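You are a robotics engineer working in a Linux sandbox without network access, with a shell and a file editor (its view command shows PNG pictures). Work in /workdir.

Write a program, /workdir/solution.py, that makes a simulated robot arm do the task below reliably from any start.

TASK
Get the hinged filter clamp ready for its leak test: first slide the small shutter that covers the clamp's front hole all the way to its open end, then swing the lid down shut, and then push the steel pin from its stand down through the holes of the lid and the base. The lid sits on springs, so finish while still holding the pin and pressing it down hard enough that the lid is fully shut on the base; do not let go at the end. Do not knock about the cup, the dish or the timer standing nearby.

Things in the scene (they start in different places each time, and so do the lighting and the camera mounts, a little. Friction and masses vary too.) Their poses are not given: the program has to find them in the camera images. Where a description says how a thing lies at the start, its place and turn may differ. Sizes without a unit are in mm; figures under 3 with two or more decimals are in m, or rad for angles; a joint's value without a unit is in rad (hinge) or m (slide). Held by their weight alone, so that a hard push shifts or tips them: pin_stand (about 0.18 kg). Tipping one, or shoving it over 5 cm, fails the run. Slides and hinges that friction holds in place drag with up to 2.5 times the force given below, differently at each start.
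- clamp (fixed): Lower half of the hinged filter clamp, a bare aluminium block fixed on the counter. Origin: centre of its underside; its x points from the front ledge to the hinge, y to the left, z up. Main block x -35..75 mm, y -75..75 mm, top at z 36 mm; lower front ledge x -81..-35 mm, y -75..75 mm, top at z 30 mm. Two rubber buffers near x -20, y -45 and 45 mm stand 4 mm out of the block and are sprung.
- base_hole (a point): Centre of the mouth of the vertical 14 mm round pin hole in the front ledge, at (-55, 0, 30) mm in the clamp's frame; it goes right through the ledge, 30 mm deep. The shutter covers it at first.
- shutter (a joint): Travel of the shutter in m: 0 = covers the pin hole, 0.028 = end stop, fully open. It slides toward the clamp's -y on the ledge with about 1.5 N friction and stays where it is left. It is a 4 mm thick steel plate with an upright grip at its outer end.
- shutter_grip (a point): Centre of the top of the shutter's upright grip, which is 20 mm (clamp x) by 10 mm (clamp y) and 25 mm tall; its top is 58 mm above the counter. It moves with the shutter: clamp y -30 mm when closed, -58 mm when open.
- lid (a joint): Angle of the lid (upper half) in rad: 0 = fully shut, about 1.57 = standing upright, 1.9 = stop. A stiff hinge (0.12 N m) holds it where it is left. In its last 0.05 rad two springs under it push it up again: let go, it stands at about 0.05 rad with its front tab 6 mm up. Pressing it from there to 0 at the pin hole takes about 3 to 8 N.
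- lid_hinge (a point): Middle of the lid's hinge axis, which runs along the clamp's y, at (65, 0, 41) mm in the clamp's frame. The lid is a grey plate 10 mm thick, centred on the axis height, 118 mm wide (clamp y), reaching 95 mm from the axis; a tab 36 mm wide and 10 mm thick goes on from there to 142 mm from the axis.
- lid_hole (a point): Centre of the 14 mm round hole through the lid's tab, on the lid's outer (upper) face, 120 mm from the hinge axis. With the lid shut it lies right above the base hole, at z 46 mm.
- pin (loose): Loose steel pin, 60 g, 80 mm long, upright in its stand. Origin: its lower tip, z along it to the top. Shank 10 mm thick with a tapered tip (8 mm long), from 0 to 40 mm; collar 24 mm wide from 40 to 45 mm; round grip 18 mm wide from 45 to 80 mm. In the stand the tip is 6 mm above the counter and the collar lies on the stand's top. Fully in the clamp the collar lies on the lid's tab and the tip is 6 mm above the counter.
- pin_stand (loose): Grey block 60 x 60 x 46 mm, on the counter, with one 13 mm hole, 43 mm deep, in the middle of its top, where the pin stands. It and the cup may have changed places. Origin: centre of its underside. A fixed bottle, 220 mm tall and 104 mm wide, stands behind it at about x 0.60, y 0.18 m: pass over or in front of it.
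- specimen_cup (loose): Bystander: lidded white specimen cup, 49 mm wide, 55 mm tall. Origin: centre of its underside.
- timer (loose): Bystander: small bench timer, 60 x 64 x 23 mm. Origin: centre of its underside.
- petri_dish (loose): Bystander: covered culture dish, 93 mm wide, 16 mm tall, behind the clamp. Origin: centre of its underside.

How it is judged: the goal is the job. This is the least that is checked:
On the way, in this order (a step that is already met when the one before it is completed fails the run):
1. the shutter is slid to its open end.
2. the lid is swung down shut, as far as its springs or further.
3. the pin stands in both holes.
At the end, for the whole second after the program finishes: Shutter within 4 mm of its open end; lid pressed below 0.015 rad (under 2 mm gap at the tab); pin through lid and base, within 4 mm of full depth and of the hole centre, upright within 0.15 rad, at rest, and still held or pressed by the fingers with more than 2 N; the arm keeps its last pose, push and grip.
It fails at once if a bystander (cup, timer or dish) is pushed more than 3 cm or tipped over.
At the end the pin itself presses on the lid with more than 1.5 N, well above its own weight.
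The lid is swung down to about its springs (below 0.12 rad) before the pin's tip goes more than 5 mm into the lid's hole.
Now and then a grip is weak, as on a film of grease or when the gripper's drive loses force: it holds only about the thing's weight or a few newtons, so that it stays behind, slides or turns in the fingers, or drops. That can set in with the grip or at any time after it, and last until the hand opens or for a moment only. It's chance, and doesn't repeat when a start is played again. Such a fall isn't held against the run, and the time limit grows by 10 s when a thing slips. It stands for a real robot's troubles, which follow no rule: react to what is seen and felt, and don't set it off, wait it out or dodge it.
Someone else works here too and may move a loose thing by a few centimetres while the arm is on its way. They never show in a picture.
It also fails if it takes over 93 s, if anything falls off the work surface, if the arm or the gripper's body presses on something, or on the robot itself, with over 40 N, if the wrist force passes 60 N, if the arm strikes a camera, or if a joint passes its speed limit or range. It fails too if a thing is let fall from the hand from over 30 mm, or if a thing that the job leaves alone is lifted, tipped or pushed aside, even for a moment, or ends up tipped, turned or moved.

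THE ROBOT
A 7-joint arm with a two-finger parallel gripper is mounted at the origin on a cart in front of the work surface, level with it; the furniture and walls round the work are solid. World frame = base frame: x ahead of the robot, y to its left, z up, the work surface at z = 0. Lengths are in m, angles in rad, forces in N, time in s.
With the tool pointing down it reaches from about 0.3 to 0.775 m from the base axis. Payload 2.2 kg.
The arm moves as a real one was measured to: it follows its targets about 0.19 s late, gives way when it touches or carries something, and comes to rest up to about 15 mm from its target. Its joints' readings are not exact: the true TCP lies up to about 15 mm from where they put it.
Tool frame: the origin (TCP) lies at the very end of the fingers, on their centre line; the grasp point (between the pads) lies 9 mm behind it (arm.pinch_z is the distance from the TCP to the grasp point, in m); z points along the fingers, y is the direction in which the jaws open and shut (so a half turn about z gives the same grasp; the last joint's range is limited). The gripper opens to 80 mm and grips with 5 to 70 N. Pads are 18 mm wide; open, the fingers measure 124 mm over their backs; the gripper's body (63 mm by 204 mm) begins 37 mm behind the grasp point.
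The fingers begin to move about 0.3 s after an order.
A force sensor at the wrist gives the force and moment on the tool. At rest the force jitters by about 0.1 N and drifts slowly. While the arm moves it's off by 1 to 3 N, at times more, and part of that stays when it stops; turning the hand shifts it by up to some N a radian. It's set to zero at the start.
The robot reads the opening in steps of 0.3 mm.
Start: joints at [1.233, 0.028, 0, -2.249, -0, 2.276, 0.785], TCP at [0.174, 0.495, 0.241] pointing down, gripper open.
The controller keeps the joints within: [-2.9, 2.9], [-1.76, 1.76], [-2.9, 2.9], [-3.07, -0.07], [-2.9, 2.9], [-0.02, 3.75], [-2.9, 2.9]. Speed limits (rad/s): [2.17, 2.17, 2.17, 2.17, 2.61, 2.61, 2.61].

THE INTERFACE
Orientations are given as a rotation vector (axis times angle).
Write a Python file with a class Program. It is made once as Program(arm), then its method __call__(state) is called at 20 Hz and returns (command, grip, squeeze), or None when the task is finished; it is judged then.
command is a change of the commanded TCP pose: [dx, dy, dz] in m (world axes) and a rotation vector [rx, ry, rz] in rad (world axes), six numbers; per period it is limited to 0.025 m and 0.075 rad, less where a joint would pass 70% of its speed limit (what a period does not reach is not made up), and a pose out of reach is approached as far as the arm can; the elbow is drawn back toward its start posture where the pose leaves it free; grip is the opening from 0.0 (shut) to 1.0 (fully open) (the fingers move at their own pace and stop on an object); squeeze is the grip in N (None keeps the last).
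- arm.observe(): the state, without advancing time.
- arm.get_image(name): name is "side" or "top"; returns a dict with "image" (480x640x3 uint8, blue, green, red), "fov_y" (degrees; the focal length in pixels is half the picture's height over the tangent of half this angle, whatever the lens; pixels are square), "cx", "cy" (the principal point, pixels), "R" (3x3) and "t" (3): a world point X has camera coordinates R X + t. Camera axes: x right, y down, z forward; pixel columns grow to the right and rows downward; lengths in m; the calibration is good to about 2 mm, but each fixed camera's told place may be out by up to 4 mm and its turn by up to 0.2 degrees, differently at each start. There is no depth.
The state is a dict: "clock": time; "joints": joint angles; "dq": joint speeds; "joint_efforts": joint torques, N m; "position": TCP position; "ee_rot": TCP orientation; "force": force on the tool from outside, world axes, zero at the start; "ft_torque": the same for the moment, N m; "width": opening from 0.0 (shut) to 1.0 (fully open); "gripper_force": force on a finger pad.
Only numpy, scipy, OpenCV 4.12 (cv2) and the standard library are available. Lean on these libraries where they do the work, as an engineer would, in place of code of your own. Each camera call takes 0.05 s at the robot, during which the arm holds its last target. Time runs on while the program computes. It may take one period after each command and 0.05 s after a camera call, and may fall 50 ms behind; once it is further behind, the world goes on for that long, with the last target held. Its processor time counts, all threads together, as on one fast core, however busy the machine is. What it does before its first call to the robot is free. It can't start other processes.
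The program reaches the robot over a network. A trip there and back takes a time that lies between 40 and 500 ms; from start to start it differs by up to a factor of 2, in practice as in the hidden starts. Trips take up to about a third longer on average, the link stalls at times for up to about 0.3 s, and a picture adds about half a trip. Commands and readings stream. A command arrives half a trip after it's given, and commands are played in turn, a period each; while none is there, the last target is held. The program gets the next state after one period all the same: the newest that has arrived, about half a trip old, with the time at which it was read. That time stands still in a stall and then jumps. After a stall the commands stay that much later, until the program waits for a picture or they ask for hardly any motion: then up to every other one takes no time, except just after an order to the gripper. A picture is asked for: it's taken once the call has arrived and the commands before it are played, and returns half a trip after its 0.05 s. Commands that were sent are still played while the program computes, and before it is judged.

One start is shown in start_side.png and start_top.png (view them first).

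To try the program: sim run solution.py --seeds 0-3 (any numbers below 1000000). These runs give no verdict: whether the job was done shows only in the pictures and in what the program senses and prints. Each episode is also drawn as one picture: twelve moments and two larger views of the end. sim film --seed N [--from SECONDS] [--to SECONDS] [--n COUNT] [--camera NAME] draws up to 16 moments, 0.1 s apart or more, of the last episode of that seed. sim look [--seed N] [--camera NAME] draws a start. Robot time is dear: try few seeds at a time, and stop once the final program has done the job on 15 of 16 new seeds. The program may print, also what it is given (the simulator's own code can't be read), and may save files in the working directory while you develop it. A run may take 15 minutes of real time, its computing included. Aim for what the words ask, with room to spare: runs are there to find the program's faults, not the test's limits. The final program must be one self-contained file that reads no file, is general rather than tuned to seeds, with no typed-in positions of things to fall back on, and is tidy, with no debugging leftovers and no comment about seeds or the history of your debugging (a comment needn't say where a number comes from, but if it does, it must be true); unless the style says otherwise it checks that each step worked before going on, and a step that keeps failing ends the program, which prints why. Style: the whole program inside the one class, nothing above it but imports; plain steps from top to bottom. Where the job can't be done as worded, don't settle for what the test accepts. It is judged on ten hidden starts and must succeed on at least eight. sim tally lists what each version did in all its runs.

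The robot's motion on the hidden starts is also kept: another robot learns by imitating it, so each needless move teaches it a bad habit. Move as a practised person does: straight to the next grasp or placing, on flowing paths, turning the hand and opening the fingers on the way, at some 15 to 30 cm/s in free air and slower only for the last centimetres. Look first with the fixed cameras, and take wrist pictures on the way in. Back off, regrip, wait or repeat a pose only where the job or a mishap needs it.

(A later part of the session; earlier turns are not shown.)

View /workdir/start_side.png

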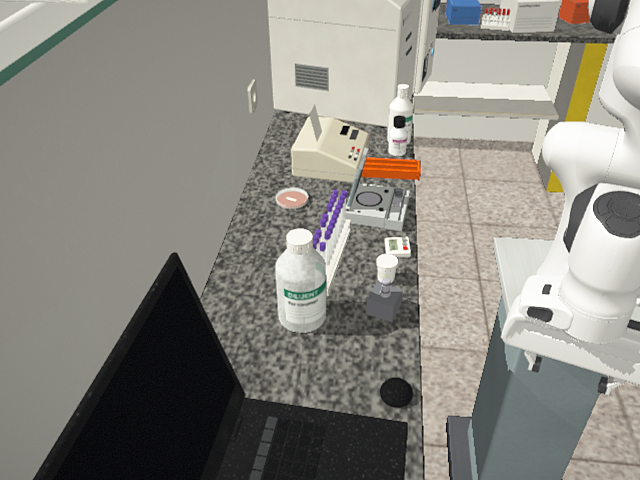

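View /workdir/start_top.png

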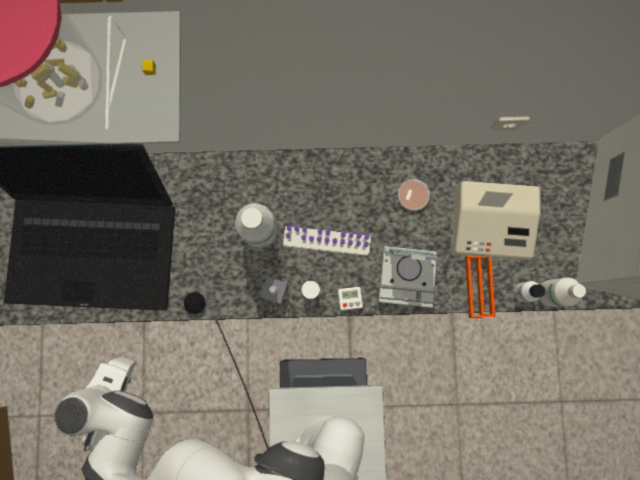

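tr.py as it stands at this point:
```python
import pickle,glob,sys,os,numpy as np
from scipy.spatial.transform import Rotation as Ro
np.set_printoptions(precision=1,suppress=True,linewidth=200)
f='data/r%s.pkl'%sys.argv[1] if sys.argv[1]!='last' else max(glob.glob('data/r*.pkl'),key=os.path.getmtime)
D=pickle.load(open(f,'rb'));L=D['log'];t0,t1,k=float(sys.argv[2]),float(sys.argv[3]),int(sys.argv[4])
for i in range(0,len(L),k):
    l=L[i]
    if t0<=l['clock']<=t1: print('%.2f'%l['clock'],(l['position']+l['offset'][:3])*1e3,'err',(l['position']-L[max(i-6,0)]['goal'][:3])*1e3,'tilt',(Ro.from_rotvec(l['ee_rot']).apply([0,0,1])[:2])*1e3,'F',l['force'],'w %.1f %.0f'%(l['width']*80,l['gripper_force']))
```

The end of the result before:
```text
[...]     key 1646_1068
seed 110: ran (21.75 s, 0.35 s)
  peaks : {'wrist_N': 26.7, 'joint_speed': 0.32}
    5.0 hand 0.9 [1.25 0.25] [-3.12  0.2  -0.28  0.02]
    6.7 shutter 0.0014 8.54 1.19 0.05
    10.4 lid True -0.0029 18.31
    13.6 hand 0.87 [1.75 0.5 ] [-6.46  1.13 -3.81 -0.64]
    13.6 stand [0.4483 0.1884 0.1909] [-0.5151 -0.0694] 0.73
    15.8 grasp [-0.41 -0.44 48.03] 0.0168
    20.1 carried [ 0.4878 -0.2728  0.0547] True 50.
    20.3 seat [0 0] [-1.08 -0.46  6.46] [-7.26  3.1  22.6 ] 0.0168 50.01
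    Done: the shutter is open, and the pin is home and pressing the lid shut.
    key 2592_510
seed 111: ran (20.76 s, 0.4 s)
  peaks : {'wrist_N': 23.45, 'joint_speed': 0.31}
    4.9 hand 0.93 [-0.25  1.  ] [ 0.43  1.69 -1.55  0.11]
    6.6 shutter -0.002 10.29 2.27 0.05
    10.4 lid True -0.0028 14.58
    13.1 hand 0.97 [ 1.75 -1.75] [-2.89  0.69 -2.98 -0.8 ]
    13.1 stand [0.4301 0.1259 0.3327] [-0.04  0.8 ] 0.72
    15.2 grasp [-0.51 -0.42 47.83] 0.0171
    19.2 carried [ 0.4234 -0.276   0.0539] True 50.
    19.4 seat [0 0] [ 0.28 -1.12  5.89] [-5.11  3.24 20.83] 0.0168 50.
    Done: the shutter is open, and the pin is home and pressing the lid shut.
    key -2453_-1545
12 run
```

```bash
cd /workdir; grep ' clamp ' out.txt; python3 tr.py -1847_-1538 5.7 7.6 2; echo; python3 tr.py 1646_1068 5.4 11 2; echo;  python3 tr.py -2836_-1784 5.9 7.2 2; echo; python3 tr.py -2836_-1784 25 27 2; ls -t pics | grep -e _107 -e _109; sim film --seed 107 --from 6 --to 7.5 --n 4 --camera top
```

```text
    0.4 clamp [ 0.5152 -0.2551 -0.272 ] [3.94 9.34 0.  ] 0.87 0.7
    0.3 clamp [ 0.4505 -0.2485  0.06  ] [-0.51 -4.99  0.  ] 0.87 0.75
    0.3 clamp [ 0.587  -0.2639 -0.12  ] [ -4.7  -14.36   0.  ] 0.77 0.553
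    0.4 clamp [ 0.4675 -0.2601  0.212 ] [-2.53 -5.23  0.  ] 0.9 0.71
    0.4 clamp [ 0.5158 -0.254  -0.22  ] [ 0.85 -2.44  0.  ] 0.86 0.69
    0.3 clamp [ 0.5611 -0.2242  0.    ] [ -2.95 -11.15   0.  ] 0.87 0.4951
    0.3 clamp [ 0.4713 -0.2799 -0.02  ] [ 3.47 -0.71  0.  ] 0.87 0.8
    0.5 clamp [ 0.5931 -0.2592  0.148 ] [2.07 6.54 0.  ] 0.86 0.5965
    0.3 clamp [ 0.5017 -0.2627 -0.088 ] [ 2.58 10.3   0.  ] 0.87 0.73
    0.5 clamp [ 0.5776 -0.282  -0.1   ] [ 0.21 16.98  0.  ] 0.9 0.5612
    0.3 clamp [ 0.5392 -0.2648  0.    ] [  8.33 -15.33   0.  ] 0.81 0.5386
    0.3 clamp [ 0.4756 -0.2699  0.092 ] [ 3.46 -0.76  0.  ] 0.82 0.76
5.78 [ 549.4 -293.7   80.8] err [ 2.  -1.1 -5.7] tilt [-4.5  1.6] F [ 0.1 -0.2 -0.2] w 50.0 0
5.88 [ 549.4 -294.1   80.8] err [ 2.  -1.4 -5.7] tilt [-4.3  1.8] F [ 0.1  0.  -0. ] w 50.0 0
5.98 [ 549.5 -294.1   80.8] err [ 2.1 -1.4 -5.6] tilt [-4.4  1.8] F [ 0.1  0.2 -0.1] w 50.0 0
6.09 [ 550.  -293.8   80.5] err [ 2.8 -1.  -4. ] tilt [-3.3  1.4] F [0.  0.3 0. ] w 50.0 0
6.19 [ 550.9 -294.1   80. ] err [ 4.1 -0.7  1.6] tilt [1.  0.3] F [-0.1  0.   0.2] w 50.0 0
6.28 [ 551.2 -294.7   77.4] err [ 4.9 -0.4  8.3] tilt [4.3 0.3] F [-0.7  0.3  0.8] w 50.0 0
6.39 [ 550.4 -295.8   70.3] err [ 4.8 -0.5 11. ] tilt [5.8 0.2] F [-0.5  0.1  0.6] w 50.0 0
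6.47 [ 549.1 -296.7   62.6] err [ 4.   0.4 12. ] tilt [5.5 0. ] F [-0.2 -0.1  0.1] w 50.0 0
6.59 [ 546.5 -298.5   51.5] err [1.1 2.9 5.9] tilt [3.5 0.4] F [ 0.2  0.6 -0.4] w 50.0 0
6.69 [ 544.4 -302.4   45. ] err [-1.9  6.   0.9] tilt [0.7 2.8] F [-0.4  1.  -0.8] w 50.0 0
6.79 [ 544.4 -309.4   43. ] err [-3.1  6.8 -1. ] tilt [1.5 2.7] F [0.4 1.  0.1] w 50.0 0
6.88 [ 545.  -316.2   43.4] err [-3.7  7.9 -0.6] tilt [1.7 3. ] F [-0.   0.5  0.3] w 50.0 0
6.99 [ 546.  -324.5   44.4] err [-3.8  7.6  0.4] tilt [0.1 6.8] F [-1.2  3.1  0.3] w 50.0 2
7.09 [ 546.5 -328.8   44.2] err [-4.5 11.1  0.2] tilt [-3.8 12.2] F [-2.   4.   0.5] w 50.0 2
7.19 [ 547.1 -334.3   44.2] err [-5.  13.3  0.2] tilt [-5.7 14. ] F [-2.1  3.8  0.2] w 50.0 2
7.29 [ 547.2 -336.    44.7] err [-6.  18.2  0.7] tilt [-11.9  24.4] F [-5.4 10.7  3.5] w 50.0 6
7.39 [ 547.  -336.    45.1] err [-7.  23.6  1.1] tilt [-17.3  34. ] F [-6.9 12.8  3.9] w 49.8 7
7.49 [ 546.8 -336.    45.5] err [-8.  28.6  1.5] tilt [-22.   41.8] F [-7.1 14.4  4.3] w 49.8 8
7.58 [ 546.5 -336.    45.8] err [-8.1 28.1  0.9] tilt [-26.6  45.2] F [-7.2 13.4  3.4] w 49.8 7

5.45 [ 519.4 -297.3   80.6] err [ 1.6 -1.3 -4.9] tilt [-2.9  1.1] F [ 0.3  0.5 -0.1] w 50.0 0
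5.56 [ 519.5 -297.4   80.4] err [ 1.7 -1.3 -4.9] tilt [-3.3  1.2] F [-0.2  0.5  0. ] w 50.0 0
5.66 [ 520.1 -297.2   80. ] err [ 2.2 -0.9 -3.4] tilt [-1.8  0.6] F [ 0.   0.2 -0. ] w 50.0 0
5.76 [ 520.9 -297.3   78.9] err [ 2.7 -0.3  1.6] tilt [2.1 0.3] F [0.7 0.3 0.4] w 50.0 0
5.86 [ 521.1 -297.7   75. ] err [2.5 0.4 6.9] tilt [5.3 0.7] F [ 0.5 -0.1  0.4] w 50.0 0
5.96 [ 520.3 -298.2   67.7] err [1.2 1.  9.5] tilt [6.4 1.6] F [0.5 0.3 0.5] w 50.0 0
6.06 [ 519.  -299.1   58.6] err [-0.3  2.4  8.7] tilt [6.  2.5] F [-0.3  0.3 -0.5] w 50.0 0
6.15 [ 517.8 -301.6   50.8] err [-1.3  4.6  5.6] tilt [4.4 3.4] F [-0.3  0.7 -0.4] w 50.0 0
6.26 [ 516.6 -307.8   45. ] err [-1.9  5.6  0.9] tilt [1.9 3.7] F [ 0.   0.6 -0.1] w 50.0 0
6.36 [ 516.1 -315.8   43.2] err [-1.5  5.5 -0.8] tilt [2.9 1.7] F [-0.2  0.1 -0.3] w 50.0 0
6.45 [ 515.5 -323.4   43.3] err [-1.3  5.9 -0.7] tilt [2.4 1.9] F [ 0.4  0.4 -0.1] w 50.0 0
6.56 [ 514.8 -330.3   43.6] err [-1.2  7.  -0.4] tilt [0.6 6.4] F [-0.3  3.4  1.2] w 50.0 1
6.66 [ 514.2 -334.9   43.5] err [-1.1 10.2 -0.5] tilt [-1.4 10.7] F [ 0.6 10.3  3.6] w 50.0 6
6.76 [ 514.7 -345.5   39.2] err [-0.4 17.6 -0.2] tilt [-5.5 22. ] F [-1.3  9.6  1.5] w 50.0 5
6.86 [ 514.6 -345.8   39.5] err [ 0.1 23.9  0.1] tilt [-8.8 29.9] F [-1.7 12.3  2.6] w 50.0 6
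6.96 [ 514.4 -346.    39.8] err [ 0.5 29.1  0.4] tilt [-11.6  37.4] F [-2.  14.8  3.2] w 49.8 7
7.05 [ 514.3 -346.    40. ] err [ 0.7 31.4  0.5] tilt [-13.8  42.5] F [-2.2 14.9  3.2] w 49.8 8
7.16 [ 514.3 -345.9   40. ] err [ 0.4 27.7 -0.6] tilt [-15.6  42. ] F [-3.2 12.4  3.3] w 49.8 6
7.25 [ 513.8 -345.6   40.2] err [-0.7 16.7 -4.1] tilt [-17.8  39.3] F [ 0.7  5.6 -2.8] w 50.0 2
7.35 [ 514.2 -345.1   41.3] err [ -1.2   2.6 -11.7] tilt [-15.2  27.7] F [-0.2  0.3 -1.5] w 50.0 0
7.46 [ 516.3 -342.6   50.1] err [ -1.5  -5.9 -18.1] tilt [-11.5  15.8] F [-0.4  0.2 -1.4] w 50.0 0
7.56 [ 521.7 -336.9   67. ] err [ -2.   -8.3 -22.3] tilt [-6.   9.8] F [ 0.4  0.3 -1. ] w 50.0 0
7.66 [ 529.3 -327.8   90.2] err [ -3.9  -7.6 -22.8] tilt [-3.2  9.7] F [ 0.1 -0.1 -0.5] w 49.8 0
7.75 [ 537.1 -317.6  114.4] err [ -6.8  -6.1 -23. ] tilt [-1.5 11.1] F [-1.   0.3 -0.9] w 43.7 0
7.81 [ 543.2 -311.6  130.6] err [-11.4  -8.7 -31.1] tilt [-0.7 11.9] F [-0.2 -0.  -0. ] w 38.5 0
7.95 [ 559.  -298.5  168.7] err [ -7.1  -3.7 -15.3] tilt [ 1.7 12.3] F [0.8 0.7 0. ] w 24.4 0
8.05 [ 569.3 -290.8  190.3] err [-11.4  -1.9  -7.9] tilt [ 6.2 12. ] F [0.1 0.1 1.4] w 14.6 0
8.16 [ 576.  -286.3  202.1] err [-22.8  -0.6  -0.8] tilt [ 9.9 11.6] F [-0.1  0.2 -0. ] w 3.8 0
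8.26 [ 583.9 -283.4  207.7] err [-34.6   0.4   4.6] tilt [ 9.3 13.2] F [-1.1 -0.1 -0. ] w 0.5 0
8.36 [ 597.8 -280.9  210.4] err [-38.2   1.1   9.1] tilt [ 9.  14.3] F [ 0.3 -0.   0.3] w 0.5 0
8.46 [ 615.  -278.3  210.2] err [-31.5   2.7  16. ] tilt [ 8.5 14.9] F [0.5 0.2 1. ] w 0.5 0
8.56 [ 631.2 -276.2  205.8] err [-18.4   4.5  24.3] tilt [ 8.5 14.3] F [1.5 0.6 0.8] w 0.5 0
8.65 [ 641.4 -275.7  196.5] err [-8.1  5.  29.8] tilt [ 8.3 12.3] F [1.1 0.  0.8] w 0.5 0
8.76 [ 647.  -276.8  180.1] err [ 0.5  3.6 25.6] tilt [6.7 8.9] F [ 1.4 -0.1  0.5] w 0.5 0
8.85 [ 647.8 -277.7  164.6] err [10.3  1.8 16.9] tilt [4.9 6.1] F [ 0.8  0.4 -0.4] w 0.5 0
8.96 [ 644.5 -278.2  149.4] err [20.5 -0.1  5.1] tilt [2.9 3.7] F [ 0.6  0.8 -0.1] w 0.5 0
9.06 [ 637.4 -278.6  141. ] err [27.5 -1.9  1.2] tilt [2.7 1.9] F [1.5 0.5 0.4] w 0.5 0
9.16 [ 628.8 -278.5  137.9] err [32.1 -3.   4.7] tilt [7.  0.8] F [2.7 1.1 0.4] w 0.5 1
9.26 [ 617.5 -277.2  134.6] err [33.  -3.   9.9] tilt [9.3 0.8] F [2.  0.7 0.1] w 0.5 1
9.35 [ 605.9 -275.9  129.2] err [32.2 -2.7 14.6] tilt [9.8 1.3] F [1.9 1.  0.3] w 0.5 1
9.46 [ 592.  -274.3  120.4] err [27.8 -2.1 17.3] tilt [9.8 1.4] F [ 2.4 -0.1  0.3] w 0.5 1
9.56 [ 580.1 -273.1  110.4] err [23.6 -1.7 20. ] tilt [9.8 1. ] F [ 1.9  0.9 -0.1] w 0.5 1
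9.65 [ 570.4 -272.2  100.1] err [19.7 -1.4 23.3] tilt [9.8 0.4] F [1.3 0.3 0.7] w 0.5 1
9.75 [ 561.  -271.1   88.5] err [14.2 -0.7 25.4] tilt [ 9.7 -0.4] F [1.5 0.5 1.4] w 0.5 1
9.86 [ 553.5 -270.2   75.4] err [ 8.7 -0.  23.2] tilt [ 9.7 -1.4] F [1.1 0.2 0.5] w 0.5 1
9.96 [ 549.1 -269.6   62.9] err [ 4.8  0.5 17.6] tilt [ 8.6 -1.9] F [ 0.9 -0.2  0.5] w 0.5 1
10.06 [ 546.5 -269.2   52.2] err [ 2.4  1.  12.1] tilt [ 6.5 -1.9] F [1.3 0.  0.8] w 0.5 0
10.15 [ 545.6 -269.    45.3] err [ 1.5  1.1 10.1] tilt [ 5.6 -2.4] F [0.1 0.4 4.8] w 0.5 3
10.26 [ 545.4 -269.    42.8] err [ 1.3  1.2 12.7] tilt [ 5.7 -3. ] F [-1.3  1.3  7. ] w 0.5 4
10.36 [ 545.3 -268.9   42.8] err [ 1.4  1.2 17.6] tilt [ 5.6 -3. ] F [-1.3  1.3  7.8] w 0.5 4
10.39 [ 545.3 -268.9   42.6] err [ 1.4  1.2 22.2] tilt [ 5.6 -3. ] F [-1.3  1.5  8.2] w 0.5 4
10.56 [ 545.3 -269.    41.1] err [ 1.4  1.2 23.8] tilt [ 6.1 -3.5] F [-6.3  4.2 16.9] w 0.5 8
10.65 [ 545.3 -269.    41.1] err [ 1.4  1.2 25. ] tilt [ 6.  -3.6] F [-6.5  4.2 17.8] w 0.5 9
10.76 [ 545.3 -269.    41.1] err [ 1.4  1.1 25.1] tilt [ 5.9 -3.7] F [-6.9  4.4 17. ] w 0.5 8
10.79 [ 545.3 -269.    41.1] err [ 1.4  1.1 23.6] tilt [ 5.9 -3.7] F [-7.   4.3 17.4] w 0.5 9
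10.79 [ 545.3 -269.    41.1] err [ 1.2  1.  15.8] tilt [ 5.9 -3.7] F [-7.   4.3 17.4] w 0.5 9

5.94 [ 529.9 -297.2   63. ] err [ 3.1 -0.5  7.8] tilt [5.4 0.1] F [ 0.3 -0.2  0.3] w 50.0 0
6.03 [ 528.  -298.2   54. ] err [1.9 1.  6.1] tilt [ 3.8 -0.3] F [ 0.4  0.4 -0.1] w 50.0 0
6.14 [ 525.2 -301.5   45.9] err [-0.1  3.3  1.3] tilt [1.3 0.7] F [ 0.   0.7 -1. ] w 50.0 0
6.24 [ 523.2 -308.1   42.7] err [-1.1  4.3 -1.3] tilt [0.2 1.9] F [-0.5  0.5 -0.5] w 50.0 0
6.34 [ 522.  -316.7   42.6] err [-1.3  3.6 -1.4] tilt [1.3 1.4] F [-0.3  0.3 -0.8] w 50.0 0
6.44 [ 520.9 -323.7   43.1] err [-1.5  4.5 -0.9] tilt [0.1 5.2] F [ 0.5  2.1 -1.6] w 50.0 1
6.54 [ 520.1 -329.3   43. ] err [-1.3  6.8 -1. ] tilt [-1.2  8.4] F [-0.2  2.2 -1.3] w 50.0 1
6.64 [ 519.2 -335.6   43. ] err [-1.3  8.4 -1. ] tilt [-1.8  9.5] F [ 0.3  3.2 -0.8] w 50.0 1
6.74 [ 519.1 -336.4   43.3] err [-0.5 14.9 -0.7] tilt [-5.5 21. ] F [-1.1  9.   0.6] w 50.0 5
6.84 [ 519.2 -341.8   41.2] err [ 0.1 20.9 -0.4] tilt [-8.3 28.7] F [-1.6 11.6  1.8] w 50.0 6
6.94 [ 519.1 -342.    41.4] err [ 0.6 25.9 -0.2] tilt [-10.6  35.1] F [-1.9 13.6  2.4] w 49.8 7
7.04 [ 519.  -342.    41.6] err [ 1.  30.8  0. ] tilt [-13.   40.2] F [-2.3 14.3  2.3] w 49.8 8
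7.14 [ 518.9 -341.9   41.6] err [ 0.8 29.5 -0.4] tilt [-14.9  40.2] F [-3.9 13.3  5.1] w 49.8 8

25.02 [446.1 -88.1 144. ] err [-19.   40.2   4. ] tilt [ 7.5 -3.2] F [-1.3  0.5 -1. ] w 16.8 50
25.12 [ 454.3 -113.7  144.6] err [-20.7  40.8   4.6] tilt [ 4.3 -6.4] F [ 0.3  0.8 -1.2] w 16.8 50
25.22 [ 462.7 -137.3  144.8] err [-23.4  42.9   4.8] tilt [ 2.5 -8.2] F [-0.3  0.5 -1. ] w 16.8 50
25.32 [ 473.2 -165.2  145. ] err [-25.1  40.2   5. ] tilt [ 0.8 -9.6] F [-0.8  0.8 -1.2] w 16.8 50
25.42 [ 482.9 -188.5  145.3] err [-28.6  41.3   5.4] tilt [ -0.5 -10.6] F [-0.7  0.4 -0.9] w 16.8 50
25.52 [ 494.1 -213.7  145.9] err [-29.   36.6   7.5] tilt [ -2.  -12.1] F [-0.2  0.3 -1. ] w 16.8 50
25.62 [ 506.5 -239.6  145.9] err [-23.2  22.1  12.9] tilt [ -3.6 -14.2] F [0.3 0.  0. ] w 16.8 50
25.73 [ 516.6 -257.9  143. ] err [-14.7   6.6  18.6] tilt [ -3.3 -16.1] F [ 0.6 -1.6 -0.1] w 16.8 50
25.82 [ 523.6 -266.9  135.2] err [-7.8 -2.3 19.2] tilt [ -3.5 -15.8] F [ 0.4 -1.4 -0.1] w 16.8 50
25.92 [ 527.2 -268.   125.2] err [-4.2 -3.4 15.6] tilt [ -6.2 -14.8] F [ 0.7 -0.8 -1.1] w 16.8 50
26.02 [ 529.2 -266.2  114.6] err [-2.2 -1.6 10.2] tilt [ -9.  -14.6] F [ 0.3  0.1 -1. ] w 16.8 50
26.12 [ 530.1 -264.5  105.8] err [-1.3  0.2  6.4] tilt [-10.6 -14.1] F [-0.2  0.4 -0.8] w 16.8 50
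26.23 [ 530.4 -264.   100.3] err [-1.   0.6  6.1] tilt [-10.4 -13.3] F [-0.1  0.4 -0.9] w 16.8 50
26.32 [ 531.4 -264.6   98.3] err [-0.  -0.  10.2] tilt [ -6.4 -13.1] F [-0.8  0.4  4.5] w 16.8 50
26.43 [ 532.3 -265.3   97.9] err [ 0.9 -0.7 17.2] tilt [ -1.5 -12.2] F [-0.7  0.6  6.3] w 16.8 50
26.52 [ 532.9 -265.9   96.1] err [ 1.5 -1.3 23.4] tilt [  3.1 -11.8] F [-1.2  0.5  7.9] w 16.8 50
26.62 [ 533.8 -266.3   93.7] err [ 2.3 -1.7 28.5] tilt [  7.7 -12. ] F [-2.5  0.7 15.5] w 16.8 50
26.73 [ 534.7 -266.9   93.5] err [ 3.2 -2.2 34.6] tilt [ 12.6 -11.3] F [-3.6  1.9 18.3] w 16.8 50
26.82 [ 534.9 -267.1   93.3] err [ 3.4 -2.4 39.4] tilt [15.  -9.4] F [-4.4  1.5 21.4] w 16.8 50
26.92 [ 534.9 -267.2   93.1] err [ 3.5 -2.5 43.7] tilt [16.4 -7.5] F [-4.9  1.5 23.9] w 16.8 50
26.92 [ 534.9 -267.2   93.1] err [ 3.5 -2.5 45.9] tilt [16.4 -7.5] F [-4.9  1.5 23.9] w 16.8 50
film_70_109.png
film_70_107.png
picture: /workdir/pics/part_1_107.png
```

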